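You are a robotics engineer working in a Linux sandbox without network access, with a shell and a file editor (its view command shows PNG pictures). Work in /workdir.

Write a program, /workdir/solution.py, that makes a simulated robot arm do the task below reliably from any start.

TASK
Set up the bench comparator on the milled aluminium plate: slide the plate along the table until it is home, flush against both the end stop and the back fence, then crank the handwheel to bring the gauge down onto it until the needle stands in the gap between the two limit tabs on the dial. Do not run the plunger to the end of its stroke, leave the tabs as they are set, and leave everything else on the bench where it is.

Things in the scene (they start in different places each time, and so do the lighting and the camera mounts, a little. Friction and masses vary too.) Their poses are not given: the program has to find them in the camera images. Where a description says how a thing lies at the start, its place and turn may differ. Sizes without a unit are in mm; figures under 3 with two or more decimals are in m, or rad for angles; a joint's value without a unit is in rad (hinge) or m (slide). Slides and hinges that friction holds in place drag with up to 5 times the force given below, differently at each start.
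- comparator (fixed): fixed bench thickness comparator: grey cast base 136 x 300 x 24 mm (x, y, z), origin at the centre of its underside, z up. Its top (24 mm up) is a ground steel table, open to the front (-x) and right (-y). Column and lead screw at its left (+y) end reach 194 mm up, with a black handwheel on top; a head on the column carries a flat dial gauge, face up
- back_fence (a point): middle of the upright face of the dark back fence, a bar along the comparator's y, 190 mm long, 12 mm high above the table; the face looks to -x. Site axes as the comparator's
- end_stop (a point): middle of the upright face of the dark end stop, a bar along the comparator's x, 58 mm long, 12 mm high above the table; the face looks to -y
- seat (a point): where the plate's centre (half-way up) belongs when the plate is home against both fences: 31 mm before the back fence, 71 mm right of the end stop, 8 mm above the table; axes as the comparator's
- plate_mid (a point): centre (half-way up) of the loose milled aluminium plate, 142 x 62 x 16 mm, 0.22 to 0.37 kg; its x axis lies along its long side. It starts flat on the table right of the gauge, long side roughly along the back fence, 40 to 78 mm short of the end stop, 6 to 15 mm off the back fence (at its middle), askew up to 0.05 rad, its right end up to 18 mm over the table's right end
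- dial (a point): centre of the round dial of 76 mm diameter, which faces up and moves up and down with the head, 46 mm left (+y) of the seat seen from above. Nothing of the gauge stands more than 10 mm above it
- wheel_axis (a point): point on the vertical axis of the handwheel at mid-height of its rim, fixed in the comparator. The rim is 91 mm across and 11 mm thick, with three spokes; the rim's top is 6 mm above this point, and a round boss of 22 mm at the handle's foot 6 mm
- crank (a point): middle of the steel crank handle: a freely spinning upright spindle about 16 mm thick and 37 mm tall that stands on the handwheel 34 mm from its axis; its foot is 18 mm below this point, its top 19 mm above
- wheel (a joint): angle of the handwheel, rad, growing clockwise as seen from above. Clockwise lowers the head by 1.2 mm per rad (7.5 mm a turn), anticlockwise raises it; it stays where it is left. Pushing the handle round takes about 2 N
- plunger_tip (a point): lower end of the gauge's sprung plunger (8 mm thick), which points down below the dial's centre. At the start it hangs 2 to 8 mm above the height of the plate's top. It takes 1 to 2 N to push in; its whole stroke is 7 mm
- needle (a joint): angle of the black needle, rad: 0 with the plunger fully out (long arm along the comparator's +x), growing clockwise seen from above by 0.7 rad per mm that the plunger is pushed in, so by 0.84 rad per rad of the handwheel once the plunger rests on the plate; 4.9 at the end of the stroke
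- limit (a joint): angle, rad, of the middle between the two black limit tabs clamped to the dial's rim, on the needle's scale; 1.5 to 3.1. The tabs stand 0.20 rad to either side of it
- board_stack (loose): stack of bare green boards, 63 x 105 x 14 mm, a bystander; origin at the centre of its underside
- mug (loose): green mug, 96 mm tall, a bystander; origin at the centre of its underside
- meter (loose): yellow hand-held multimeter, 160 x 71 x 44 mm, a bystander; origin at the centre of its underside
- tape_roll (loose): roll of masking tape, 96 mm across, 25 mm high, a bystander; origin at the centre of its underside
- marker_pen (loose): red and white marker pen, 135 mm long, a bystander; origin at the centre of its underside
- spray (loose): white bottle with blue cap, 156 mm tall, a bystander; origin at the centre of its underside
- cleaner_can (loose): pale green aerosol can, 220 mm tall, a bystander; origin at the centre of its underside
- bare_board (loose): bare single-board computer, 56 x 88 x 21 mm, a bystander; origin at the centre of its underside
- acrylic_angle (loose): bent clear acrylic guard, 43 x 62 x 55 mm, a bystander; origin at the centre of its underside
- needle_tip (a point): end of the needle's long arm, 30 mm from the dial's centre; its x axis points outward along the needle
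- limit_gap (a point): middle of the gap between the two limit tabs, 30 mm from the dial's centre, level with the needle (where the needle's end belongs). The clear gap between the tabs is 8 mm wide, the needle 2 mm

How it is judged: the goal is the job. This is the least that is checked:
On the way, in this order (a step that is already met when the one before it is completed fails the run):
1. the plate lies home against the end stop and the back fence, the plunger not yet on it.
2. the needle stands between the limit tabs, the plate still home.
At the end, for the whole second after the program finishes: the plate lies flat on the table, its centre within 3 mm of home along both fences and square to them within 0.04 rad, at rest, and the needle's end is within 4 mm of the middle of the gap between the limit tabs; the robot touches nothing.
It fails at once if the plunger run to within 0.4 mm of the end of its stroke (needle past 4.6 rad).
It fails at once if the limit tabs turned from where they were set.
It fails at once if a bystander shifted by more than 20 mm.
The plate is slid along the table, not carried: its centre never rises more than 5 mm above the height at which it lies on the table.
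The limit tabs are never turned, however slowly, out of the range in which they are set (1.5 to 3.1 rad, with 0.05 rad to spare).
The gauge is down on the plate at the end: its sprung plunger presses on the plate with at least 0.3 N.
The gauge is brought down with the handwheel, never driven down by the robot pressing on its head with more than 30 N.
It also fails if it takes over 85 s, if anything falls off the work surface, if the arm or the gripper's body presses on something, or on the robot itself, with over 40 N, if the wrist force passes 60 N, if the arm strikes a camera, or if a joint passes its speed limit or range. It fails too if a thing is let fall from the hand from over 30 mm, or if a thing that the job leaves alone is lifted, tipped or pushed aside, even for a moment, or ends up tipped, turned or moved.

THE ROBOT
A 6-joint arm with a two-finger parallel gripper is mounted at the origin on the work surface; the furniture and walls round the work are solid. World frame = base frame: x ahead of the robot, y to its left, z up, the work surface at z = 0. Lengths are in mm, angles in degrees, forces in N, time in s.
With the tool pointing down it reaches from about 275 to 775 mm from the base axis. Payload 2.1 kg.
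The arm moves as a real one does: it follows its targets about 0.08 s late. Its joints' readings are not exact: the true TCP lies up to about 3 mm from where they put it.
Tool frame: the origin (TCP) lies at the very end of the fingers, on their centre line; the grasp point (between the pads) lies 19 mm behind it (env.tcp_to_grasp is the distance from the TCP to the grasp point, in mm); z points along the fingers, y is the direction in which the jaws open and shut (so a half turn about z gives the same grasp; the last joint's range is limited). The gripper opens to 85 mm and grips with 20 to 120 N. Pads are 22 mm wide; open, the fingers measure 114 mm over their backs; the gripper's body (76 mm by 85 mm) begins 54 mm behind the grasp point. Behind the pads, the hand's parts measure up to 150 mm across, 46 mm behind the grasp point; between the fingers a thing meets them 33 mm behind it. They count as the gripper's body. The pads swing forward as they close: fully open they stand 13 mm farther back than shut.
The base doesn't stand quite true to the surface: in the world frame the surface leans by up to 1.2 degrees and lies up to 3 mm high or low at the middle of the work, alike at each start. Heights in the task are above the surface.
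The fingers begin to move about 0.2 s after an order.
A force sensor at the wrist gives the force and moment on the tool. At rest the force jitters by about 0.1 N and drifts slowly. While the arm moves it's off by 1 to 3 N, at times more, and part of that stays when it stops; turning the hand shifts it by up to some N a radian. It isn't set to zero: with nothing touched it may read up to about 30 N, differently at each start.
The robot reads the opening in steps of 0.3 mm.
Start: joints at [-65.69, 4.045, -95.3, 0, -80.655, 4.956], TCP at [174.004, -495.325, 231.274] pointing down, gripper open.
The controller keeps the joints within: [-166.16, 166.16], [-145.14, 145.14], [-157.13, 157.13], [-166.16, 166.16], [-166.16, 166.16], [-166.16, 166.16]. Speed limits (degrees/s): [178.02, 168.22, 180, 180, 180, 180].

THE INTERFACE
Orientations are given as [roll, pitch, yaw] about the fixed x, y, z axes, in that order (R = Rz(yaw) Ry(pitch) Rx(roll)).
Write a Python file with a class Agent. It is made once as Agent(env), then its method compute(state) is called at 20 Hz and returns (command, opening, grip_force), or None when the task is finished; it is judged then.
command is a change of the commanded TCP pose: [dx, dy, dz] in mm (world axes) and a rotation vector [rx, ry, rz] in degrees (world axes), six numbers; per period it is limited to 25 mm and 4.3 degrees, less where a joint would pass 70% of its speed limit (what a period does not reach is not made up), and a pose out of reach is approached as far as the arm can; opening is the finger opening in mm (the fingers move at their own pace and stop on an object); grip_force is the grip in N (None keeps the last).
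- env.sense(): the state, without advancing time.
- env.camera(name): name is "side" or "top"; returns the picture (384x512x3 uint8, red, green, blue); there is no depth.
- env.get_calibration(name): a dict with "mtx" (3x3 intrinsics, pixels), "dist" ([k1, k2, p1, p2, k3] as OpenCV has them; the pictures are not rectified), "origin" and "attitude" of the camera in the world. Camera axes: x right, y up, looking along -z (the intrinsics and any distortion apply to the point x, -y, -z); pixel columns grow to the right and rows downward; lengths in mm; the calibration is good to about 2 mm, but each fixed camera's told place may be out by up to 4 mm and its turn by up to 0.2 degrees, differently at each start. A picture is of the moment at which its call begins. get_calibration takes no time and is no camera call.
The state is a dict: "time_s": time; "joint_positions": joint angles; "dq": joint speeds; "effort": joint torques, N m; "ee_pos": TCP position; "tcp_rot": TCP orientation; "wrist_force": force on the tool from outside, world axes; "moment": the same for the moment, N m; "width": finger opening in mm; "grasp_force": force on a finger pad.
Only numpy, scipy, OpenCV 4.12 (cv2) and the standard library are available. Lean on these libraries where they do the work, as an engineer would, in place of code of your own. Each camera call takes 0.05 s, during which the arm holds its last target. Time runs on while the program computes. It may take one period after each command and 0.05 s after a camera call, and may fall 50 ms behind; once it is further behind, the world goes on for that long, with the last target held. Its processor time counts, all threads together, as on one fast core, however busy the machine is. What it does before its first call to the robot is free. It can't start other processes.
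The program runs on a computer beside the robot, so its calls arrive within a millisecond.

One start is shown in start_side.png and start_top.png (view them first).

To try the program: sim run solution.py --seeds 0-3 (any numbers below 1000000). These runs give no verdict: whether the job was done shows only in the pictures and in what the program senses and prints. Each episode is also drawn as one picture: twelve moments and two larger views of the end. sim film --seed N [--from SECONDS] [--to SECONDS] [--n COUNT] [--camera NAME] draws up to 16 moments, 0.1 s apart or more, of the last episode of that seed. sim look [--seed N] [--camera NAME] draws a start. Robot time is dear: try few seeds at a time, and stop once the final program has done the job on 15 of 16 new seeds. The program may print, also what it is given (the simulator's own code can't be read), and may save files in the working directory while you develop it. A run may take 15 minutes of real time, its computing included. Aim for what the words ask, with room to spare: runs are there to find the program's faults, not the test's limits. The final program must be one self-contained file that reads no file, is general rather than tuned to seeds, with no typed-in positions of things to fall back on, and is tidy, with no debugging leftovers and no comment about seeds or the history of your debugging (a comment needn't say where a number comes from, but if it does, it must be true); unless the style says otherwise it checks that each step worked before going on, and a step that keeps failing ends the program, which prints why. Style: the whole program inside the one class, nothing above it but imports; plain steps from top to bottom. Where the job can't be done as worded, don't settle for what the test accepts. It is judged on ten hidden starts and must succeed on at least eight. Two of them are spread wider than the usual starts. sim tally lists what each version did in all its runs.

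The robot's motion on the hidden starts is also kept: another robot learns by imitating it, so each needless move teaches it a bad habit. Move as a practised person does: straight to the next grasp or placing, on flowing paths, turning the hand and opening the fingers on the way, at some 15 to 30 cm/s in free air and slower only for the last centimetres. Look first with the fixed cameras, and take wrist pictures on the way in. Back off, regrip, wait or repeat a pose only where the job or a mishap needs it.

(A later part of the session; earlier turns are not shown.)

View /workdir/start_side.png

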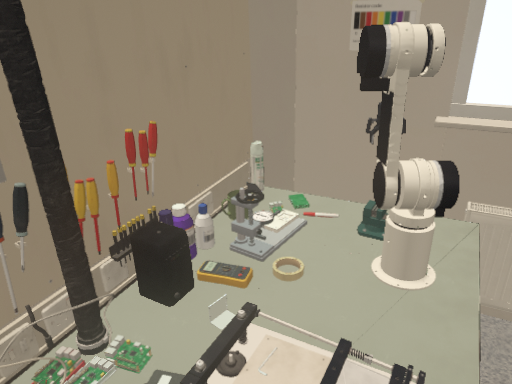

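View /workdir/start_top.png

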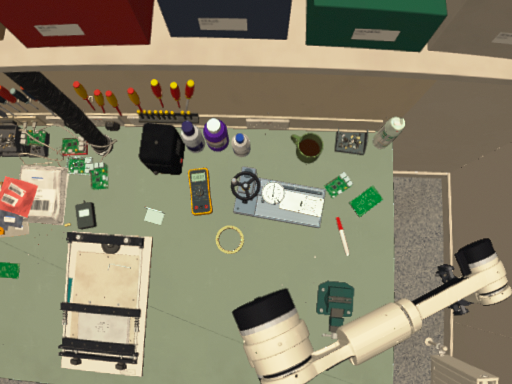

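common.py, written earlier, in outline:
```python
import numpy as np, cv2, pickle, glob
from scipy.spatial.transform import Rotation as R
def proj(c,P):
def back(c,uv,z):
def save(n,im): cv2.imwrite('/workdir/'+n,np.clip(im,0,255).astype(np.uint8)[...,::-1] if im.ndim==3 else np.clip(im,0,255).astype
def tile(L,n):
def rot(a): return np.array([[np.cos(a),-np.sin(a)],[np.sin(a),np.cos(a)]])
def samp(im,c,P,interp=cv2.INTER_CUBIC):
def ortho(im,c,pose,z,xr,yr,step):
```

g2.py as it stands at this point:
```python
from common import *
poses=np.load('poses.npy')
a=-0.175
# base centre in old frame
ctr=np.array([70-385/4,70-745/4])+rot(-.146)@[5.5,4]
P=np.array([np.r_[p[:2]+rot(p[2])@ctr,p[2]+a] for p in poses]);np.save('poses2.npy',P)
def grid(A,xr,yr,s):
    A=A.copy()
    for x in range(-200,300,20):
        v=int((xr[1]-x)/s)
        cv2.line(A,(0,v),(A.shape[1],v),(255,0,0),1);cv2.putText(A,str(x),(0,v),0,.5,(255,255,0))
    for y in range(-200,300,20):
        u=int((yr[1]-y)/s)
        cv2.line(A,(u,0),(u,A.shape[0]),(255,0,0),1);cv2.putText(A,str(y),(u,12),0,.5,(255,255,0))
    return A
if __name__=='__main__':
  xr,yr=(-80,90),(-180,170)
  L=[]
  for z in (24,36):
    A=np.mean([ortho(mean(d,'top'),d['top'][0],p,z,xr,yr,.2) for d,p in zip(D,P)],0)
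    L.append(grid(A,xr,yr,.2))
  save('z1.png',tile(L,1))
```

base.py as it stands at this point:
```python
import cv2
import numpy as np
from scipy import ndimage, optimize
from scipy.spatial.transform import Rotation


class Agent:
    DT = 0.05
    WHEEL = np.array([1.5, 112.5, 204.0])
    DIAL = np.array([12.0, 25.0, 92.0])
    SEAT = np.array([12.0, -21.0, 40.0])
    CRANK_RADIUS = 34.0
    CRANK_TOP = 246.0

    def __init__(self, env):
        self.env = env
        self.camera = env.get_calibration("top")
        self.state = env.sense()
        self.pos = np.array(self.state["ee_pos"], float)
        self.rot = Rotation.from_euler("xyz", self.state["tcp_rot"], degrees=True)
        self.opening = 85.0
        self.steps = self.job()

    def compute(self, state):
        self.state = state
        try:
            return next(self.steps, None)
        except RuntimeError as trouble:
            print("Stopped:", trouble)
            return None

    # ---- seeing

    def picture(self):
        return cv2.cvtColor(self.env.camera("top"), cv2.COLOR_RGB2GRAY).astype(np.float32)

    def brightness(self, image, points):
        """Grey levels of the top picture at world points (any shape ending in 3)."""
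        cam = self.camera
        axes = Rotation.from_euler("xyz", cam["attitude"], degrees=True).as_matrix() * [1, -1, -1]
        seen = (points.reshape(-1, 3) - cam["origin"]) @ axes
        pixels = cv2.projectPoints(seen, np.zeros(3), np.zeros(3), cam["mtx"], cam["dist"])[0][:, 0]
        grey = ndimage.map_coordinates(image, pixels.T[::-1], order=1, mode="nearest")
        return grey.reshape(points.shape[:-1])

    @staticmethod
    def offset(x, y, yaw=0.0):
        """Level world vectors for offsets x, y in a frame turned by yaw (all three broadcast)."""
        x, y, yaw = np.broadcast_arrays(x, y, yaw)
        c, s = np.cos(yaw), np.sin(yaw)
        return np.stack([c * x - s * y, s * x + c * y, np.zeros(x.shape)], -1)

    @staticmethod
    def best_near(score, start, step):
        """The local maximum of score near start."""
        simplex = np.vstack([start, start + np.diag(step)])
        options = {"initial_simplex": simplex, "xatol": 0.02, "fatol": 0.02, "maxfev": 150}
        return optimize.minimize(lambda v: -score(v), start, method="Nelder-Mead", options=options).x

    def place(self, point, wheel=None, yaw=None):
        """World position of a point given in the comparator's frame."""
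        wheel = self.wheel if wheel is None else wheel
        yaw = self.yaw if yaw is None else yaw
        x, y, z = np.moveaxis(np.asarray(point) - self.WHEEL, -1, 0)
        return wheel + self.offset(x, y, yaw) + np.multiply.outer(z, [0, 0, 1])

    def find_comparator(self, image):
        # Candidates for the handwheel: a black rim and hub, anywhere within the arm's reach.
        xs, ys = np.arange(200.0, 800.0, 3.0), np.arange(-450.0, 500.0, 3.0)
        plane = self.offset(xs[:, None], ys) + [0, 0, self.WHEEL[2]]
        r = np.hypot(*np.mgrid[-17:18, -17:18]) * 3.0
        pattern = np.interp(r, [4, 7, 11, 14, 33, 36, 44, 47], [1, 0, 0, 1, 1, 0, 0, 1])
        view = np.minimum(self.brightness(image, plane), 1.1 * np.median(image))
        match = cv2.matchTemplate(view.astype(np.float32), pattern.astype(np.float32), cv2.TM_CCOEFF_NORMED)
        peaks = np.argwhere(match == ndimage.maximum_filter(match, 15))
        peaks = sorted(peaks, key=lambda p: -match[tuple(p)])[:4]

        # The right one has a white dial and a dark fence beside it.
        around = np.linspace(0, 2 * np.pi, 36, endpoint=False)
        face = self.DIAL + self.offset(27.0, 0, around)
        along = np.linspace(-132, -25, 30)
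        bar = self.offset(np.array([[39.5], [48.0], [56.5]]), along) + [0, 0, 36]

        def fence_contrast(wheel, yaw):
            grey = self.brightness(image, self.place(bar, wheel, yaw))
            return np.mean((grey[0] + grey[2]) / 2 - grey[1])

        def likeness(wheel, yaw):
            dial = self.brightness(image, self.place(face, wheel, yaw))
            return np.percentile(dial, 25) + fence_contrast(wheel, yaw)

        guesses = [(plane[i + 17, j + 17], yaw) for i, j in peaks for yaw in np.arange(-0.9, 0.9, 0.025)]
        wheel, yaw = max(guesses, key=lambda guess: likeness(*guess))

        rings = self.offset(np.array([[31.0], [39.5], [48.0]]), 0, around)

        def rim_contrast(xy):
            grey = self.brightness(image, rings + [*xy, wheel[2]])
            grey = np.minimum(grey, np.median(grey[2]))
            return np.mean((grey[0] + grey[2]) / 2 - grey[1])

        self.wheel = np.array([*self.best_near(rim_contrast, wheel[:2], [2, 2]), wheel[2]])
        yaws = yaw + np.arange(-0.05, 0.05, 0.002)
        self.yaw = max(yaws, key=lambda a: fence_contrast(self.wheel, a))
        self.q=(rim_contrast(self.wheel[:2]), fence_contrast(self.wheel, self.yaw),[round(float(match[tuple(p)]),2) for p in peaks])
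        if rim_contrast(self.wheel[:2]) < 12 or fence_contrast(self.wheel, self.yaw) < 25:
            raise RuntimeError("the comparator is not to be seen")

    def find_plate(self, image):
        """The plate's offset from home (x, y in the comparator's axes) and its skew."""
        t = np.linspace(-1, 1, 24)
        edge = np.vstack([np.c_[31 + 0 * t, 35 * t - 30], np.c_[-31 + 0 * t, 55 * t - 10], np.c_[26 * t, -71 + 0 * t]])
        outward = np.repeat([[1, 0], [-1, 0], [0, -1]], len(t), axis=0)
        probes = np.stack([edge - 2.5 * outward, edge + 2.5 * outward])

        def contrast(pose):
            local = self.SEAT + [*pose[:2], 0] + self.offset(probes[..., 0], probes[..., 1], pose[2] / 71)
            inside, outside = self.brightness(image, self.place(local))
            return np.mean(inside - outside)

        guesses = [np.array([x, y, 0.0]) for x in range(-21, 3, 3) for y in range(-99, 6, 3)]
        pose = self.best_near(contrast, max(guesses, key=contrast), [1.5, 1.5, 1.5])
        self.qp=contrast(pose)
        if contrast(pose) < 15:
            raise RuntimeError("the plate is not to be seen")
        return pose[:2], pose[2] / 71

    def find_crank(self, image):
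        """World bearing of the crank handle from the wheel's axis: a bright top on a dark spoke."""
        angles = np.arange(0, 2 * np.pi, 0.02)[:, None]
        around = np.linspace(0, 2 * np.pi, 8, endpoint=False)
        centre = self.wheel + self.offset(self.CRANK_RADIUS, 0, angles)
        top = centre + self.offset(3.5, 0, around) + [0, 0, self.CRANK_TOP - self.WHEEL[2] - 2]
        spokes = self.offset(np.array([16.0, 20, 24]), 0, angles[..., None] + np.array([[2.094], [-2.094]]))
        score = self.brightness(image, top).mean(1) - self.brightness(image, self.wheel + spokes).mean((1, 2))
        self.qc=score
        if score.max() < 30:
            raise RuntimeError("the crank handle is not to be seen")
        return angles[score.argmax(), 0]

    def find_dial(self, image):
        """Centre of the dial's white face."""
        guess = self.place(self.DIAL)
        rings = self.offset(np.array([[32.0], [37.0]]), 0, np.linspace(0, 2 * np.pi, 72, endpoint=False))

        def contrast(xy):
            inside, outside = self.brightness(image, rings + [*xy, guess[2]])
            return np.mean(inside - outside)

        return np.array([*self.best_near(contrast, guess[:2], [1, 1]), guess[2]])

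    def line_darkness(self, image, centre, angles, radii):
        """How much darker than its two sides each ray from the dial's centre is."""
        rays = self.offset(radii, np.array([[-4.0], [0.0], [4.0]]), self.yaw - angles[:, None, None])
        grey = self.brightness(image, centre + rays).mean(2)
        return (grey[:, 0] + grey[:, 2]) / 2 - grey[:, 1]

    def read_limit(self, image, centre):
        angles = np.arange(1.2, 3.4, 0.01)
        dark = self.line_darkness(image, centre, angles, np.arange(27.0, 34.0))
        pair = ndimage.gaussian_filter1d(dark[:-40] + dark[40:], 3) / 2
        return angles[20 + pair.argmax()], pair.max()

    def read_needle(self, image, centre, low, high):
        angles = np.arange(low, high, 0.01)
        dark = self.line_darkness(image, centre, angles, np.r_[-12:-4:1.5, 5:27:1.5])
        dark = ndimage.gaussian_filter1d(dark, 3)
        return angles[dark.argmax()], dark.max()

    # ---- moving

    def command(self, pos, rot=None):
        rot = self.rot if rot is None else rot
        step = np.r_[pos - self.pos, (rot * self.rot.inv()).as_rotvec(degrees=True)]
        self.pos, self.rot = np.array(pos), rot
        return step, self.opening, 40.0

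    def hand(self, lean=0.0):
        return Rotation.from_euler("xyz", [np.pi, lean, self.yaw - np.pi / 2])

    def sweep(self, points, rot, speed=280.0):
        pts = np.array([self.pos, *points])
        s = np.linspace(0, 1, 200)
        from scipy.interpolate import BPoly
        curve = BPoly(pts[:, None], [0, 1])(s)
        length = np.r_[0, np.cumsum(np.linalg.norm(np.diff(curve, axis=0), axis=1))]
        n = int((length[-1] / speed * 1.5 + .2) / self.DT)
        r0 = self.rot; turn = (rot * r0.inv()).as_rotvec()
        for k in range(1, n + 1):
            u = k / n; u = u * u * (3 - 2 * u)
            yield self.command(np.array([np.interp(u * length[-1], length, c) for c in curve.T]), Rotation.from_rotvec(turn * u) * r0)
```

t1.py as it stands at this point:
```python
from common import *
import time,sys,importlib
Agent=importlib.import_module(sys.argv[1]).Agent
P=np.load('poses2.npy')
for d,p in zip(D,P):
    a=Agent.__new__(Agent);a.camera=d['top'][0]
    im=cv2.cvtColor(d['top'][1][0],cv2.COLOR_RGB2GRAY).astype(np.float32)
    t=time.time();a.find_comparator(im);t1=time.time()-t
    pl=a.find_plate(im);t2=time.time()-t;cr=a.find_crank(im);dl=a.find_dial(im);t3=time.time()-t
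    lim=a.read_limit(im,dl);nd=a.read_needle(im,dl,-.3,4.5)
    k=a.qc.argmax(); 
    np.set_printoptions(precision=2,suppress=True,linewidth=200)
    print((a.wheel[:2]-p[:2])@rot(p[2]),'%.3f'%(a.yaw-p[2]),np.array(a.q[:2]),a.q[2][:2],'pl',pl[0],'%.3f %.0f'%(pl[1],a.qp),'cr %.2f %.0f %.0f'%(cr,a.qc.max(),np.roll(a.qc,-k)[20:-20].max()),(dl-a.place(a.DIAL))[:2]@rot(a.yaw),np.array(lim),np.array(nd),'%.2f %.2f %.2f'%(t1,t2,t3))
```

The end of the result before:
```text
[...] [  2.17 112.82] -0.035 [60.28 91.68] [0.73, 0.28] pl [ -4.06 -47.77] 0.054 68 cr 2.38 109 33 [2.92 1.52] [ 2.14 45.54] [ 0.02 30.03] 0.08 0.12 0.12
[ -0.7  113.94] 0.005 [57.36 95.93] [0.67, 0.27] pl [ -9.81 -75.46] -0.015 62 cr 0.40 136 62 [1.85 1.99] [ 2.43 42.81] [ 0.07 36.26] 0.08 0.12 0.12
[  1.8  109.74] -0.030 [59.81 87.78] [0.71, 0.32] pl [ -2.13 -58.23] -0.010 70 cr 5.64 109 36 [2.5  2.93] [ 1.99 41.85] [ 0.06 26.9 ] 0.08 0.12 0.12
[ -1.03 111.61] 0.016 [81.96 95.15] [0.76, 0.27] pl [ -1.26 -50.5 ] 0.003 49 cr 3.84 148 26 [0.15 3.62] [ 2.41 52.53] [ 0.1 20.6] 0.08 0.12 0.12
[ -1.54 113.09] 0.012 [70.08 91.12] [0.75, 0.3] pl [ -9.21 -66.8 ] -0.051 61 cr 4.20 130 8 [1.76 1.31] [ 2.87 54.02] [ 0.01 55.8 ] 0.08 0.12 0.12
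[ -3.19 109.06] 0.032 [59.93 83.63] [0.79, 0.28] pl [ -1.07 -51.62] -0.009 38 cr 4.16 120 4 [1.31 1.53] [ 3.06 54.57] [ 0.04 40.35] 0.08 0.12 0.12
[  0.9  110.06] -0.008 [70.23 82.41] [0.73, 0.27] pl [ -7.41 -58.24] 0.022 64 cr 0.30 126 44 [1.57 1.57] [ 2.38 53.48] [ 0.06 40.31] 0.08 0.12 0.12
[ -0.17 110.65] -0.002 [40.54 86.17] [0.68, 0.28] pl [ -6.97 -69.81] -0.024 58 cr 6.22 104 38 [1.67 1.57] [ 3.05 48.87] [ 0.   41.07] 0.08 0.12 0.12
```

```bash
cd /workdir; cat > g5.py <<'E'
from common import *
P=np.load('poses2.npy')
np.set_printoptions(precision=0,suppress=True,linewidth=220)
def prof(z,xr,yr,ax):
    A=np.array([ortho(mean(d,'top').mean(2),d['top'][0],p,z,xr,yr,1).mean(ax) for d,p in zip(D,P)])
    r=xr if ax==1 else yr
    print(np.arange(r[1],r[0]-1,-1.)+0);print(A.mean(0));print(A.std(0));print()
prof(24,(36,70),(-115,-60),1)
prof(36,(36,70),(-115,-60),1)
prof(24,(-75,-52),(-135,60),1)
prof(24,(-55,-25),(62,84),0)
prof(24,(-55,-35),(-156,-134),0)
prof(30,(46,51),(-156,-128),0)
E
python3 g5.py
```

```text
[70. 69. 68. 67. 66. 65. 64. 63. 62. 61. 60. 59. 58. 57. 56. 55. 54. 53. 52. 51. 50. 49. 48. 47. 46. 45. 44. 43. 42. 41. 40. 39. 38. 37. 36.]
[129. 128. 128. 130. 134. 140. 148. 156. 164. 170. 171. 169. 162. 151. 138. 124. 111. 100.  92.  86.  83.  81.  82.  86.  96. 109. 124. 140. 154. 165. 172. 179. 186. 195. 206.]
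[ 6.  6.  8. 10. 14. 17. 19. 20. 19. 16. 12. 12. 16. 21. 23. 23. 22. 19. 15. 13. 11. 10. 11. 15. 21. 27. 31. 32. 29. 23. 17. 13. 11. 11. 11.]

[70. 69. 68. 67. 66. 65. 64. 63. 62. 61. 60. 59. 58. 57. 56. 55. 54. 53. 52. 51. 50. 49. 48. 47. 46. 45. 44. 43. 42. 41. 40. 39. 38. 37. 36.]
[132. 131. 129. 128. 128. 129. 132. 137. 144. 153. 161. 168. 171. 171. 165. 155. 143. 129. 116. 104.  95.  88.  84.  81.  81.  84.  92. 104. 119. 136. 151. 162. 170. 177. 184.]
[ 4.  5.  6.  6.  7.  9. 12. 15. 18. 19. 19. 17. 14. 13. 15. 19. 22. 23. 22. 20. 17. 14. 11. 10. 11. 14. 19. 25. 29. 31. 29. 25. 20. 15. 12.]

[-52. -53. -54. -55. -56. -57. -58. -59. -60. -61. -62. -63. -64. -65. -66. -67. -68. -69. -70. -71. -72. -73. -74. -75.]
[182. 182. 182. 183. 184. 184. 182. 176. 168. 158. 150. 143. 136. 129. 122. 116. 113. 114. 118. 123. 128. 131. 133. 134.]
[13. 13. 13. 13. 13. 12. 11. 11. 12. 12. 11. 10. 10. 11. 11. 10.  8.  7.  7.  7.  7.  6.  6.  5.]

[84. 83. 82. 81. 80. 79. 78. 77. 76. 75. 74. 73. 72. 71. 70. 69. 68. 67. 66. 65. 64. 63. 62.]
[140. 140. 140. 138. 137. 135. 133. 133. 134. 139. 146. 155. 165. 173. 179. 182. 183. 183. 182. 182. 182. 182. 181.]
[ 8.  8.  8.  8.  8.  8.  8. 10. 14. 19. 22. 23. 21. 18. 15. 13. 13. 13. 13. 13. 13. 13. 13.]

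[-134. -135. -136. -137. -138. -139. -140. -141. -142. -143. -144. -145. -146. -147. -148. -149. -150. -151. -152. -153. -154. -155. -156.]
[181. 182. 182. 182. 182. 182. 181. 179. 176. 172. 165. 158. 150. 143. 137. 133. 130. 128. 128. 129. 130. 132. 133.]
[12. 12. 12. 12. 12. 12. 12. 13. 14. 16. 17. 18. 18. 16. 14. 12. 10.  8.  7.  6.  5.  4.  4.]

[-128. -129. -130. -131. -132. -133. -134. -135. -136. -137. -138. -139. -140. -141. -142. -143. -144. -145. -146. -147. -148. -149. -150. -151. -152. -153. -154. -155. -156.]
[113. 111. 108. 104. 100.  96.  93.  93.  96. 102. 110. 121. 131. 140. 147. 151. 153. 152. 148. 143. 138. 133. 130. 128. 127. 128. 129. 130. 132.]
[15. 18. 20. 22. 21. 19. 15. 13. 13. 15. 17. 20. 21. 20. 18. 17. 18. 21. 23. 22. 18. 13.  9.  8.  7.  6.  6.  5.  5.]
```

```bash
cd /workdir; python3 - <<'E'
s=open('base.py').read()
a=s.index('    def place(');b=s.index('    def find_plate')
s=s[:a]+'''    def place(self, point, pose=None):
        """World position of a point given in the comparator's frame."""
        x, y, yaw = (*self.origin, self.yaw) if pose is None else pose
        point = np.asarray(point)
        return self.offset(point[..., 0], point[..., 1], yaw) + point * [0, 0, 1] + [x, y, 0]

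    def find_comparator(self, image):
        # The handwheel: a black rim and hub, anywhere within the arm's reach.
        plane = self.offset(np.arange(200.0, 800.0, 3.0)[:, None], np.arange(-450.0, 500.0, 3.0)) + [0, 0, self.WHEEL[2]]
        r = 3.0 * np.hypot(*np.mgrid[-17:18, -17:18])
        pattern = np.interp(r, [4, 7, 11, 14, 33, 36, 44, 47], [1, 0, 0, 1, 1, 0, 0, 1]).astype(np.float32)
        view = np.minimum(self.brightness(image, plane), np.percentile(image, 65)).astype(np.float32)
        _, likeness, _, (j, i) = cv2.minMaxLoc(cv2.matchTemplate(view, pattern, cv2.TM_CCOEFF_NORMED))
        if likeness < 0.4:
            raise RuntimeError("the handwheel is not to be seen")
        around = np.linspace(0, 2 * np.pi, 72, endpoint=False)
        rings = self.offset(np.array([[31.5], [36.5], [43.0], [48.0]]), 0, around)

        def rim_contrast(xy):
            grey = self.brightness(image, rings + [*xy, self.WHEEL[2]])
            grey = np.minimum(grey, np.percentile(grey[3], 25))
            return np.mean(grey[0] - grey[1] - grey[2] + grey[3])

        self.wheel = np.array([*self.best_near(rim_contrast, plane[i + 17, j + 17, :2], [2, 2]), self.WHEEL[2]])

        # The base: straight edges of the fence and the table, each with its brighter side.
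        edges = [((43.5, -20, 24), (43.5, -132, 24), (-1, 0, 0)),
                 ((53.0, -20, 36), (53.0, -132, 36), (1, 0, 0)),
                 ((-61.5, 65, 24), (-61.5, -135, 24), (1, 0, 0)),
                 ((-55, 72.5, 24), (-22, 72.5, 24), (0, -1, 0)),
                 ((-55, -145, 24), (-38, -145, 24), (0, 1, 0))]
        probes = np.hstack([[np.linspace(a, b, 30) + side * np.array(out) for side in (2.2, -2.2)] for a, b, out in edges])
        face = self.DIAL + self.offset(27.0, 0, around)

        def edge_contrast(pose):
            bright, dark = self.brightness(image, self.place(probes, pose))
            return np.mean(bright - dark)

        def likeness(pose):
            return edge_contrast(pose) + np.percentile(self.brightness(image, self.place(face, pose)), 25) / 4

        guesses = [np.array([*(self.wheel - self.offset(*self.WHEEL[:2], yaw))[:2], yaw]) for yaw in np.arange(-1, 1, 0.015)]
        pose = self.best_near(edge_contrast, max(guesses, key=likeness), [1.5, 1.5, 0.015])
        self.q=(edge_contrast(pose),)
        if edge_contrast(pose) < 12:
            raise RuntimeError("the comparator's table is not to be seen")
        self.origin, self.yaw = pose[:2], pose[2]

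'''+s[b:]
s=s.replace('''        simplex = np.vstack([start, start + np.diag(step)])
        options = {"initial_simplex": simplex, "xatol": 0.02, "fatol": 0.02, "maxfev": 150}
        return optimize.minimize(lambda v: -score(v), start, method="Nelder-Mead", options=options).x
''','''        simplex = np.vstack([np.zeros(len(step)), np.eye(len(step))])
        fit = optimize.minimize(lambda v: -score(start + v * step), simplex[0], method="Nelder-Mead",
                                options={"initial_simplex": simplex, "xatol": 0.03, "fatol": 0.03})
        return start + fit.x * step
''')
open('base.py','w').write(s)
E
cat > t1.py <<'E'
from common import *
import time,sys,importlib
Agent=importlib.import_module(sys.argv[1]).Agent
P=np.load('poses2.npy');N=[];S=[]
for d,p in zip(D,P):
    a=Agent.__new__(Agent);a.camera=d['top'][0]
    im=cv2.cvtColor(d['top'][1][0],cv2.COLOR_RGB2GRAY).astype(np.float32)
    t=time.time();a.find_comparator(im);t1=time.time()-t
    pl=a.find_plate(im);t2=time.time()-t;cr=a.find_crank(im);dl=a.find_dial(im);t3=time.time()-t
    lim=a.read_limit(im,dl);nd=a.read_needle(im,dl,-.3,4.5)
    k=a.qc.argmax(); N.append([*a.origin,a.yaw])
    np.set_printoptions(precision=2,suppress=True,linewidth=200)
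    w=(a.wheel[:2]-a.origin)@rot(a.yaw);dd=(dl[:2]-a.origin)@rot(a.yaw);S.append([*w,*dd,nd[0]])
    print(a.origin.round(),'%.2f'%a.yaw,w,dd,'%.3f'%(a.yaw-p[2]),np.array(a.q),'pl',pl[0],'%.3f %.0f'%(pl[1],a.qp),'cr %.2f %.0f %.0f'%(cr,a.qc.max(),np.roll(a.qc,-k)[20:-20].max()),np.array(lim),np.array(nd),'%.2f %.2f %.2f'%(t1,t2,t3))
np.save('poses3.npy',N);print(np.mean(S,0),np.std(S,0))
E
python3 t1.py base; sed -i s/poses2/poses3/ g5.py; python3 g5.py
```

```text
[476.  62.] 0.20 [  0.2  111.63] [12.78 27.08] 0.006 [43.35] pl [-11.27 -61.79] -0.011 67 cr 6.24 128 54 [ 1.55 42.45] [ 0.05 38.35] 0.07 0.10 0.11
[ 456. -140.] -0.12 [ -0.39 112.16] [11.  26.8] -0.014 [52.8] pl [ -8.51 -64.32] 0.050 70 cr 1.22 139 53 [ 2.42 53.56] [ 0.08 29.35] 0.06 0.10 0.10
[462. -71.] -0.00 [ -0.26 110.94] [11.71 25.08] 0.014 [48.73] pl [-13.79 -67.4 ] 0.016 62 cr 2.32 140 37 [ 1.94 51.66] [ 0.04 56.24] 0.06 0.10 0.10
[436. -16.] 0.06 [ -1.12 112.65] [11.07 27.07] -0.000 [45.25] pl [ -9.76 -67.17] -0.052 65 cr 5.40 102 27 [ 2.48 51.27] [ 0.07 47.5 ] 0.06 0.10 0.10
[448. -28.] -0.24 [  0.02 111.38] [11.14 26.29] -0.003 [33.77] pl [ -8.52 -62.68] -0.033 66 cr 4.26 109 32 [ 2.33 57.3 ] [ 0.03 44.91] 0.06 0.10 0.10
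[432.  47.] 0.06 [  1.06 112.66] [11.73 27.29] -0.014 [50.12] pl [ -7.81 -49.49] 0.020 68 cr 4.50 97 19 [ 1.63 40.67] [ 0.06 41.09] 0.06 0.10 0.10
[ 479. -126.] -0.18 [ -1.86 111.97] [10.94 27.34] -0.001 [40.67] pl [-10.01 -51.17] -0.036 56 cr 4.34 100 39 [ 1.69 37.71] [ 0.07 25.42] 0.07 0.10 0.11
[429. -19.] -0.16 [ -1.28 112.27] [11.34 26.44] -0.006 [37.34] pl [-11.5  -47.42] 0.033 60 cr 4.68 99 26 [ 2.22 52.07] [ 0.03 41.67] 0.07 0.10 0.11
[539.  51.] 0.10 [ -1.82 112.98] [11.77 27.32] -0.038 [47.31] pl [ -6.96 -46.98] 0.057 68 cr 2.38 109 31 [ 2.14 45.6 ] [ 0.02 30.26] 0.06 0.10 0.10
[566. -18.] -0.09 [ -0.23 112.25] [11.4  27.17] 0.002 [57.2] pl [-11.95 -75.31] -0.012 62 cr 0.42 137 67 [ 2.42 42.86] [ 0.07 36.25] 0.06 0.10 0.10
[439. -67.] -0.13 [ -0.76 111.66] [12.17 27.51] -0.030 [44.66] pl [ -4.48 -58.71] -0.009 70 cr 5.64 109 39 [ 1.99 41.62] [ 0.06 26.44] 0.06 0.10 0.10
[464. -59.] -0.26 [ -0.58 110.98] [10.2  27.37] 0.013 [62.1] pl [ -2.96 -51.65] 0.006 49 cr 3.84 146 26 [ 2.41 52.63] [ 0.1  20.66] 0.06 0.10 0.10
[505.  18.] -0.19 [ -0.65 111.94] [11.08 25.56] 0.005 [52.72] pl [-11.01 -67.63] -0.042 61 cr 4.20 130 9 [ 2.86 53.94] [ 0.   55.85] 0.06 0.10 0.10
[473.  33.] -0.15 [ -0.74 112.09] [10.69 25.87] 0.021 [48.96] pl [ -2.54 -52.27] 0.002 38 cr 4.14 121 7 [ 3.04 54.59] [ 0.03 40.36] 0.06 0.10 0.10
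[436.  41.] 0.15 [ -1.39 112.94] [11.59 27.02] -0.016 [47.65] pl [ -8.54 -57.85] 0.030 64 cr 0.30 127 43 [ 2.37 53.35] [ 0.05 40.31] 0.07 0.10 0.11
[478.  42.] -0.26 [ -1.   111.56] [10.85 25.77] -0.010 [52.72] pl [ -8.79 -70.71] -0.015 58 cr 6.22 103 40 [ 3.04 48.93] [-0.01 40.98] 0.06 0.10 0.10
[ -0.68 112.    11.34  26.69   0.05] [0.73 0.61 0.6  0.73 0.03]
[70. 69. 68. 67. 66. 65. 64. 63. 62. 61. 60. 59. 58. 57. 56. 55. 54. 53. 52. 51. 50. 49. 48. 47. 46. 45. 44. 43. 42. 41. 40. 39. 38. 37. 36.]
[128. 125. 124. 125. 129. 135. 143. 154. 165. 174. 179. 178. 170. 158. 143. 126. 111.  99.  90.  85.  81.  79.  77.  78.  84.  98. 117. 140. 159. 173. 182. 188. 193. 200. 206.]
[ 3.  3.  4.  5.  6.  7.  7.  8.  9. 10. 11. 12. 12. 11. 10.  9.  7.  7.  7.  7.  8.  8.  8.  8.  7.  7.  8. 10. 12. 14. 16. 18. 20. 20. 20.]

[70. 69. 68. 67. 66. 65. 64. 63. 62. 61. 60. 59. 58. 57. 56. 55. 54. 53. 52. 51. 50. 49. 48. 47. 46. 45. 44. 43. 42. 41. 40. 39. 38. 37. 36.]
[134. 132. 129. 126. 125. 125. 127. 132. 139. 149. 160. 170. 178. 179. 174. 163. 149. 133. 117. 103.  93.  87.  82.  80.  77.  77.  81.  93. 111. 133. 154. 169. 180. 187. 192.]
[ 4.  4.  4.  3.  4.  4.  6.  7.  7.  8.  9. 10. 11. 11. 12. 12. 11.  9.  8.  7.  6.  7.  7.  7.  7.  8.  9.  9.  9.  9. 10. 12. 15. 17. 19.]

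[-52. -53. -54. -55. -56. -57. -58. -59. -60. -61. -62. -63. -64. -65. -66. -67. -68. -69. -70. -71. -72. -73. -74. -75.]
[182. 182. 182. 182. 183. 185. 185. 182. 174. 164. 153. 144. 139. 133. 126. 117. 111. 109. 113. 120. 127. 131. 133. 134.]
[13. 12. 12. 12. 12. 13. 13. 12. 11. 10.  8.  7.  7.  8.  8.  7.  7.  7.  7.  7.  6.  6.  5.  5.]

[84. 83. 82. 81. 80. 79. 78. 77. 76. 75. 74. 73. 72. 71. 70. 69. 68. 67. 66. 65. 64. 63. 62.]
[141. 141. 141. 140. 139. 137. 133. 129. 126. 128. 136. 150. 165. 177. 184. 185. 184. 183. 182. 182. 182. 181. 181.]
[ 9.  9.  9.  9.  8.  7.  7.  6.  5.  5.  6.  8. 10. 11. 12. 13. 13. 13. 13. 13. 13. 13. 13.]

[-134. -135. -136. -137. -138. -139. -140. -141. -142. -143. -144. -145. -146. -147. -148. -149. -150. -151. -152. -153. -154. -155. -156.]
[181. 181. 181. 181. 182. 183. 183. 182. 180. 176. 170. 160. 151. 142. 136. 132. 129. 127. 126. 127. 129. 131. 133.]
[11. 11. 11. 11. 11. 12. 12. 12. 12. 12. 11. 10.  9.  8.  7.  7.  7.  6.  5.  4.  4.  4.  4.]

[-128. -129. -130. -131. -132. -133. -134. -135. -136. -137. -138. -139. -140. -141. -142. -143. -144. -145. -146. -147. -148. -149. -150. -151. -152. -153. -154. -155. -156.]
[118. 116. 110. 102.  93.  86.  82.  81.  85.  92. 102. 115. 130. 145. 156. 161. 160. 153. 143. 135. 129. 126. 124. 124. 125. 128. 131. 133. 134.]
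[13. 13. 13. 12. 11. 10.  8.  7.  6.  6.  8.  9. 10. 12. 15. 17. 17. 16. 13. 10.  8.  6.  5.  5.  5.  5.  4.  4.  4.]
```

```bash
cd /workdir; cat > g6.py <<'E'
from common import *
from base import Agent
P=np.load('poses3.npy')
np.set_printoptions(precision=2,suppress=True,linewidth=220)
S=[]
for d,p in zip(D,P):
    a=Agent.__new__(Agent);a.camera=d['top'][0];a.origin=p[:2];a.yaw=p[2]
    im=cv2.cvtColor(d['top'][1][0],cv2.COLOR_RGB2GRAY).astype(np.float32)
    f=lambda v:a.line_darkness(im,a.place([11.5,v[0],94]),np.array([v[1]-.02,v[1],v[1]+.02]),np.r_[-12:-4:1.5,5:27:1.5]).mean()
    v=a.best_near(f,np.array([25.,0]),np.array([1,.05]))
    g=lambda v:a.line_darkness(im,a.place([11.5,v[0],94]),np.array([-.02,0,.02]),np.r_[-12:-4:1.5,5:27:1.5]).mean()
    y=a.best_near(g,np.array([25.]),np.array([1]))
    an=np.linspace(-1,4.3,80)
    def h(v):
        i,o=a.brightness(im,a.place(a.offset(np.array([[v[2]-2.],[v[2]+2]]),0,an)+[v[0],v[1],92]));return (i-o).mean()
    c=a.best_near(h,np.array([11.5,25,34.5]),np.ones(3))
    r=a.read_needle(im,a.place([11.5,25.2,94]),-.3,.3)[0]
    S.append([*v,*y,*c,r]);print(np.array(S[-1]))
print(np.mean(S,0),np.std(S,0))
from g2 import grid
xr=(-35,58);yr=(-20,70)
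save('z1.png',grid(np.mean([ortho(mean(d,'top'),d['top'][0],p,93,xr,yr,.1) for d,p in zip(D,P)],0),xr,yr,.1))
E
python3 g6.py
```

View /workdir/z1.png

```text
[25.74 -0.   25.77 12.02 26.97 34.11 -0.03]
[24.85 -0.   24.92 10.96 26.14 34.36  0.  ]
[24.72  0.03 24.42 11.63 24.91 34.77  0.04]
[26.64  0.05 26.05 10.83 26.62 34.07 -0.03]
[24.95 -0.03 25.22 11.34 25.38 33.82 -0.02]
[26.16  0.   26.11 11.89 26.56 33.4  -0.04]
[25.28 -0.02 25.36 10.63 27.45 34.2  -0.02]
[25.91  0.02 25.8  11.15 26.34 33.95 -0.02]
[25.92 -0.03 25.92 12.04 27.51 34.96 -0.05]
[24.91 -0.05 25.47 11.11 27.16 34.66 -0.04]
[25.25 -0.07 25.92 11.59 26.38 34.17 -0.07]
[24.96 -0.01 25.06 11.83 24.46 32.88  0.  ]
[25.19 -0.01 25.22 10.95 24.82 34.04 -0.01]
[25.24  0.02 25.06 11.38 24.76 33.16  0.01]
[26.1   0.02 25.84 11.51 27.07 34.08 -0.02]
[25.05 -0.04 25.28 10.82 25.57 34.08 -0.03]
[25.43 -0.01 25.46 11.36 26.13 34.04 -0.02] [0.55 0.03 0.46 0.44 0.99 0.53 0.02]
```

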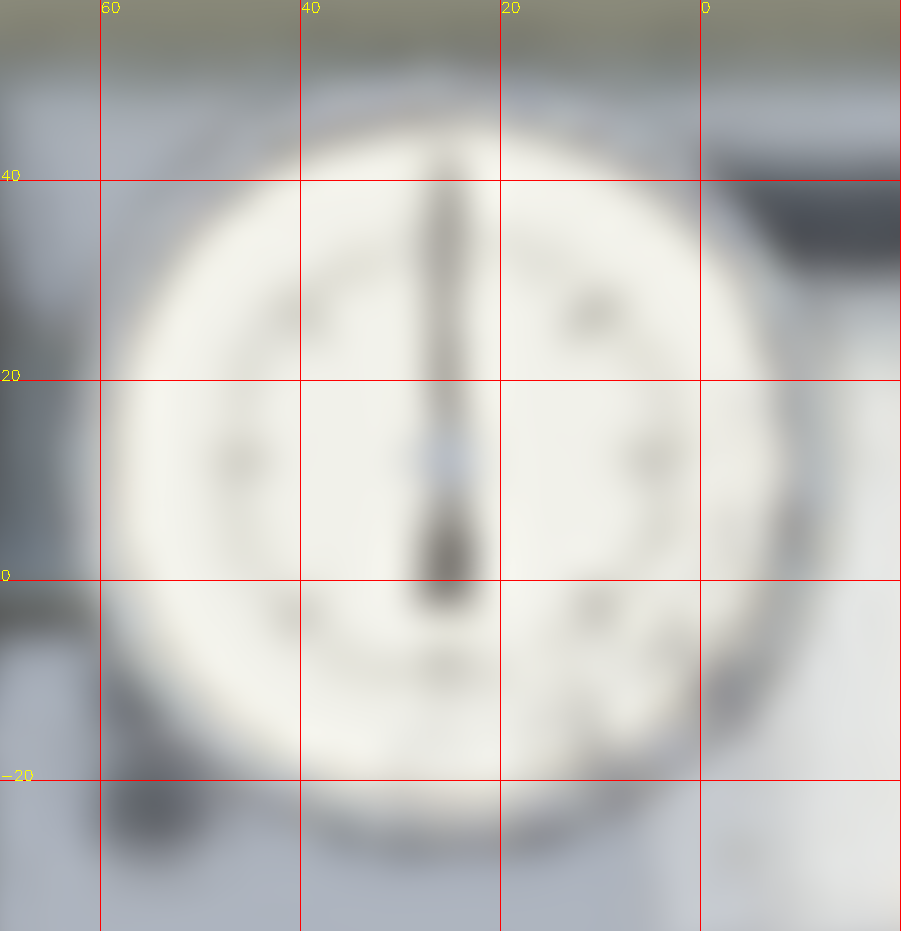

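```bash
cd /workdir; python3 - <<'E'
s=open('base.py').read()
s=s.replace('[1.5, 112.5, 204.0]','[-0.5, 112.0, 204.0]').replace('[12.0, 25.0, 92.0]','[11.6, 25.5, 93.0]').replace('[12.0, -21.0, 40.0]','[12.0, -20.5, 40.0]')
s=s.replace('''        def contrast(pose):
            local''','''        table = np.median(self.brightness(image, self.place(np.linspace((-48, -130, 24), (-48, 60, 24), 40))))

        def contrast(pose):
            local''').replace("inside, outside = self.brightness(image, self.place(local))","inside, outside = np.maximum(self.brightness(image, self.place(local)), table)").replace("contrast(pose) < 15","contrast(pose) < 6")
open('base.py','w').write(s)
E
python3 t1.py base | cut -c1-130
cat base.py > exp1.py; cat >> exp1.py <<'E'

    def log(self,tag):
        s=self.state;R=Rotation.from_euler('z',-self.yaw);o=np.r_[self.origin,0]
        print(tag,'%.2f'%s['time_s'],R.apply(self.pos-o).round(2),R.apply(s['ee_pos']-o).round(2),R.apply(s['wrist_force']-self.f0).round(1),s['width'])
    def job(self):
        np.set_printoptions(suppress=True)
        im=self.picture();self.find_comparator(im);off,sk=self.find_plate(im);print(self.origin,self.yaw,off,sk)
        self.opening=0
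        p=self.place(self.SEAT+[*off,0]+[0,-28,12])
        yield from self.sweep([(self.pos+p)/2*[1,1,0]+[0,0,231],p*[1,1,0]+[0,0,200],p],self.hand())
        for k in range(6): yield self.command(self.pos)
        print(self.state['joint_positions'])
        for tag,loc in (('pocket',-28),('flat',-5)):
            p=self.place(self.SEAT+[*off,0]+[0,loc,9]) if tag=='pocket' else self.place(self.SEAT+[*off,0]+[0,12,9])
            yield from self.sweep([p],self.hand(),100)
            for k in range(4): yield self.command(self.pos)
            self.f0=self.state['wrist_force'].copy()
            while self.state['wrist_force'][2]-self.f0[2]<10 and self.pos[2]>20:
                yield self.command(self.pos-[0,0,.3])
                if self.state['wrist_force'][2]-self.f0[2]>.7: self.log(tag)
            for k in range(5): yield self.command(self.pos);self.log(tag)
            if tag=='pocket': yield from self.sweep([p],self.hand(),100)
        for k in range(24):
            yield self.command(self.pos+self.offset(.7,0,self.yaw));self.log('x')
        for k in range(15):
            yield self.command(self.pos+self.offset(0,1.,self.yaw));self.log('y')
        yield from self.sweep([self.pos+[0,0,100],self.pos+[-100,-250,200]],self.hand(),200)
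        print(self.find_plate(self.picture()))
E
sim run exp1.py --seeds 2
```

```text
[476.  62.] 0.20 [  0.18 111.61] [12.58 27.08] 0.006 [43.35] pl [-11.08 -60.85] -0.014 59 cr 6.24 128 54 [ 1.55 42.51] [ 0.05 38.1
[ 456. -140.] -0.12 [ -0.75 112.24] [10.7 27. ] -0.016 [52.81] pl [ -8.78 -63.22] 0.030 45 cr 1.22 139 53 [ 2.42 53.53] [ 0.08 29.
[462. -71.] -0.00 [ -0.3  110.95] [11.5  25.14] 0.014 [48.73] pl [-13.79 -66.08] 0.021 46 cr 2.32 140 37 [ 1.94 51.84] [ 0.04 56.5
[437. -16.] 0.06 [ -1.14 112.65] [10.88 27.11] -0.000 [45.25] pl [ -9.73 -66.43] -0.042 55 cr 5.40 102 27 [ 2.48 51.4 ] [ 0.07 47.
[448. -28.] -0.24 [  0.01 111.4 ] [10.96 26.35] -0.004 [33.77] pl [ -8.39 -61.92] -0.041 59 cr 4.26 109 32 [ 2.33 57.33] [ 0.03 44
[432.  47.] 0.06 [  1.07 112.65] [11.62 27.27] -0.014 [50.12] pl [ -8.05 -48.5 ] 0.010 56 cr 4.50 97 19 [ 1.64 40.8 ] [ 0.06 41.07
[ 479. -126.] -0.18 [ -1.87 111.96] [10.75 27.39] -0.001 [40.67] pl [ -9.39 -49.52] -0.032 46 cr 4.34 100 39 [ 1.69 37.76] [ 0.07 
[429. -19.] -0.16 [ -1.2  112.28] [11.24 26.46] -0.005 [37.34] pl [-11.51 -47.51] 0.032 59 cr 4.68 99 26 [ 2.22 52.25] [ 0.03 41.7
[539.  51.] 0.10 [ -1.82 113.01] [11.55 27.36] -0.038 [47.31] pl [ -7.5  -46.86] 0.040 55 cr 2.38 109 31 [ 2.14 45.64] [ 0.02 30.1
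[566. -18.] -0.09 [ -0.3  112.27] [11.11 27.2 ] 0.002 [57.21] pl [-11.32 -73.54] -0.024 34 cr 0.42 137 67 [ 2.42 43.04] [ 0.06 36.
[439. -67.] -0.13 [ -0.78 111.67] [11.99 27.55] -0.030 [44.66] pl [ -5.26 -58.1 ] -0.015 58 cr 5.64 109 39 [ 1.99 41.85] [ 0.06 26
[464. -59.] -0.26 [ -0.58 110.99] [ 9.99 27.39] 0.014 [62.1] pl [-12.29 -45.82] -0.040 33 cr 3.84 146 26 [ 2.41 52.79] [ 0.1  20.7
[505.  18.] -0.19 [ -0.7  111.93] [10.86 25.51] 0.004 [52.72] pl [-10.65 -66.01] -0.042 39 cr 4.20 130 9 [ 2.86 54.05] [ 0.   55.8
[473.  33.] -0.15 [ -0.78 112.11] [10.48 25.88] 0.020 [48.96] pl [-13.1 -45.9] -0.057 35 cr 4.14 121 7 [ 3.04 54.77] [ 0.03 40.2 ]
[436.  41.] 0.15 [ -1.4  112.95] [11.43 27.08] -0.016 [47.65] pl [ -8.81 -56.7 ] 0.024 53 cr 0.30 127 43 [ 2.37 53.43] [ 0.05 39.9
[478.  42.] -0.26 [ -1.01 111.58] [10.63 25.74] -0.010 [52.72] pl [ -8.48 -69.31] -0.023 37 cr 6.22 103 40 [ 3.04 48.97] [-0.01 40
[ -0.71 112.02  11.14  26.72   0.05] [0.72 0.61 0.61 0.74 0.03]
seed 2: ran (14.05 s, 0.1 s of it while the program computed)
  peaks (forces smoothed over 0.04 s; joint_speed as a share of its limit): {'wrist_N': 31.89, 'joint_speed': 0.23}
  printed:
    [461.59695856 -70.69851782] 0.0002960081041846162 [-13.81757262 -66.10013745] 0.020330190282036354
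    [ -16.70492484    9.7154858  -110.83066174   -0.05022416  -59.4356536
       73.32130137]
    pocket 4.90 [  -1.82 -114.6    41.8 ] [  -1.76 -114.85   42.82] [-1.2  1.  10.7] 0.0
    pocket 4.95 [  -1.82 -114.6    41.8 ] [  -1.76 -114.84   42.8 ] [-2.1  1.4 12. ] 0.0
    pocket 5.00 [  -1.82 -114.6    41.8 ] [  -1.75 -114.83   42.8 ] [-2.3  1.4 12. ] 0.0
    pocket 5.05 [  -1.82 -114.6    41.8 ] [  -1.75 -114.84   42.79] [-2.5  1.4 12.1] 0.0
    pocket 5.10 [  -1.82 -114.6    41.8 ] [  -1.74 -114.81   42.81] [-2.4  1.3 12.1] 0.0
    pocket 5.15 [  -1.82 -114.6    41.8 ] [  -1.74 -114.85   42.8 ] [-2.5  1.3 12.1] 0.0
    flat 7.65 [ -1.82 -74.6   41.8 ] [ -1.76 -74.79  42.64] [-0.3  0.2  1. ] 0.0
    flat 7.70 [ -1.82 -74.6   41.5 ] [ -1.74 -74.82  42.57] [-1.5  1.8 12.1] 0.0
    flat 7.75 [ -1.82 -74.6   41.5 ] [ -1.75 -74.8   42.53] [-2.7  2.  13.1] 0.0
    flat 7.80 [ -1.82 -74.6   41.5 ] [ -1.74 -74.79  42.55] [-2.9  2.  13.4] 0.0
    flat 7.85 [ -1.82 -74.6   41.5 ] [ -1.73 -74.82  42.55] [-2.9  2.1 13.5] 0.0
    flat 7.90 [ -1.82 -74.6   41.5 ] [ -1.72 -74.8   42.56] [-3.1  2.1 13.4] 0.0
    flat 7.95 [ -1.82 -74.6   41.5 ] [ -1.74 -74.8   42.53] [-3.   2.1 13.6] 0.0
    x 8.00 [ -1.12 -74.6   41.5 ] [ -1.73 -74.81  42.55] [-2.9  2.1 13.9] 0.0
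    x 8.05 [ -0.42 -74.6   41.5 ] [ -1.55 -74.88  42.54] [-3.4  1.3 14. ] 0.0
    x 8.10 [  0.28 -74.6   41.5 ] [ -0.96 -75.    42.57] [-2.8  1.  14.3] 0.0
    x 8.15 [  0.98 -74.6   41.5 ] [ -0.21 -75.15  42.56] [-3.1  0.8 14.7] 0.0
    x 8.20 [  1.68 -74.6   41.5 ] [  0.59 -75.31  42.56] [-3.3  0.8 15.2] 0.0
    x 8.25 [  2.38 -74.6   41.5 ] [  1.38 -75.42  42.57] [-3.5  1.  15.2] 0.0
    x 8.30 [  3.08 -74.6   41.5 ] [  2.14 -75.48  42.58] [-3.6  0.9 15.4] 0.0
    x 8.35 [  3.78 -74.6   41.5 ] [  2.87 -75.5   42.59] [-3.4  0.7 15.2] 0.0
    x 8.40 [  4.48 -74.6   41.5 ] [  3.57 -75.52  42.59] [-3.2  0.5 15.2] 0.0
    x 8.45 [  5.18 -74.6   41.5 ] [  4.26 -75.53  42.59] [-3. -0. 15.] 0.0
    x 8.50 [  5.88 -74.6   41.5 ] [  4.97 -75.53  42.6 ] [-3.2  0.1 15.1] 0.0
    x 8.55 [  6.58 -74.6   41.5 ] [  5.67 -75.52  42.6 ] [-3.1  0.6 15.1] 0.0
    x 8.60 [  7.28 -74.6   41.5 ] [  6.37 -75.53  42.61] [-3.2  0.3 14.9] 0.0
    x 8.65 [  7.98 -74.6   41.5 ] [  7.08 -75.54  42.62] [-3.4  0.2 15.3] 0.0
    x 8.70 [  8.68 -74.6   41.5 ] [  7.77 -75.51  42.62] [-3.3  0.3 15.4] 0.0
    x 8.75 [  9.38 -74.6   41.5 ] [  8.48 -75.54  42.64] [-3.2  0.4 15.1] 0.0
    x 8.80 [ 10.08 -74.6   41.5 ] [  9.18 -75.53  42.63] [-3.5  0.3 15.7] 0.0
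    x 8.85 [ 10.78 -74.6   41.5 ] [  9.9  -75.53  42.65] [-3.7  0.4 15.6] 0.0
    x 8.90 [ 11.48 -74.6   41.5 ] [ 10.59 -75.55  42.66] [-3.4  0.7 15.6] 0.0
    x 8.95 [ 12.18 -74.6   41.5 ] [ 11.3  -75.54  42.65] [-3.8  0.4 15.4] 0.0
    x 9.00 [ 12.88 -74.6   41.5 ] [ 11.91 -75.53  42.66] [-5.1  0.3 16.7] 0.0
    x 9.05 [ 13.58 -74.6   41.5 ] [ 12.38 -75.5   42.67] [-5.9  0.3 18. ] 0.0
    x 9.10 [ 14.28 -74.6   41.5 ] [ 12.98 -75.51  42.67] [-6.2  0.3 18. ] 0.0
    x 9.15 [ 14.98 -74.6   41.5 ] [ 13.19 -75.49  42.64] [-9.8 -1.  21.4] 0.0
    y 9.20 [ 14.98 -73.6   41.5 ] [ 13.25 -75.5   42.63] [-13.5  -0.3  24.9] 0.0
    y 9.25 [ 14.98 -72.6   41.5 ] [ 13.28 -75.44  42.63] [-14.9  -4.2  26.4] 0.0
    y 9.30 [ 14.98 -71.6   41.5 ] [ 13.27 -75.23  42.61] [-16.2  -7.3  23.9] 0.0
    y 9.35 [ 14.98 -70.6   41.5 ] [ 13.29 -74.55  42.59] [-16.5  -7.6  26.9] 0.0
    y 9.40 [ 14.98 -69.6   41.5 ] [ 13.31 -73.61  42.61] [-16.3  -7.2  26.3] 0.0
    y 9.45 [ 14.98 -68.6   41.5 ] [ 13.27 -72.57  42.59] [-14.8  -6.8  24.4] 0.0
    y 9.50 [ 14.98 -67.6   41.5 ] [ 13.27 -71.52  42.61] [-14.  -7.  23.] 0.0
    y 9.55 [ 14.98 -66.6   41.5 ] [ 13.31 -70.47  42.62] [-13.8  -6.7  23.2] 0.0
    y 9.60 [ 14.98 -65.6   41.5 ] [ 13.28 -69.44  42.58] [-13.9  -7.3  23.3] 0.0
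    y 9.65 [ 14.98 -64.6   41.5 ] [ 13.28 -68.43  42.59] [-13.6  -7.2  23.6] 0.0
    y 9.70 [ 14.98 -63.6   41.5 ] [ 13.28 -67.43  42.59] [-13.5  -7.1  23.6] 0.0
    y 9.75 [ 14.98 -62.6   41.5 ] [ 13.3  -66.43  42.58] [-13.6  -7.   23.2] 0.0
    y 9.80 [ 14.98 -61.6   41.5 ] [ 13.29 -65.41  42.57] [-13.8  -7.   23.1] 0.0
    y 9.85 [ 14.98 -60.6   41.5 ] [ 13.3  -64.44  42.56] [-13.8  -6.5  23.2] 0.0
    y 9.90 [ 14.98 -59.6   41.5 ] [ 13.3  -63.42  42.56] [-13.9  -6.8  23.2] 0.0
    (array([  0.75500835, -52.01000232]), np.float64(-0.023725255521951708))
seed 2 drawn, picture: /workdir/pics/film_17_2.png
1 run
```

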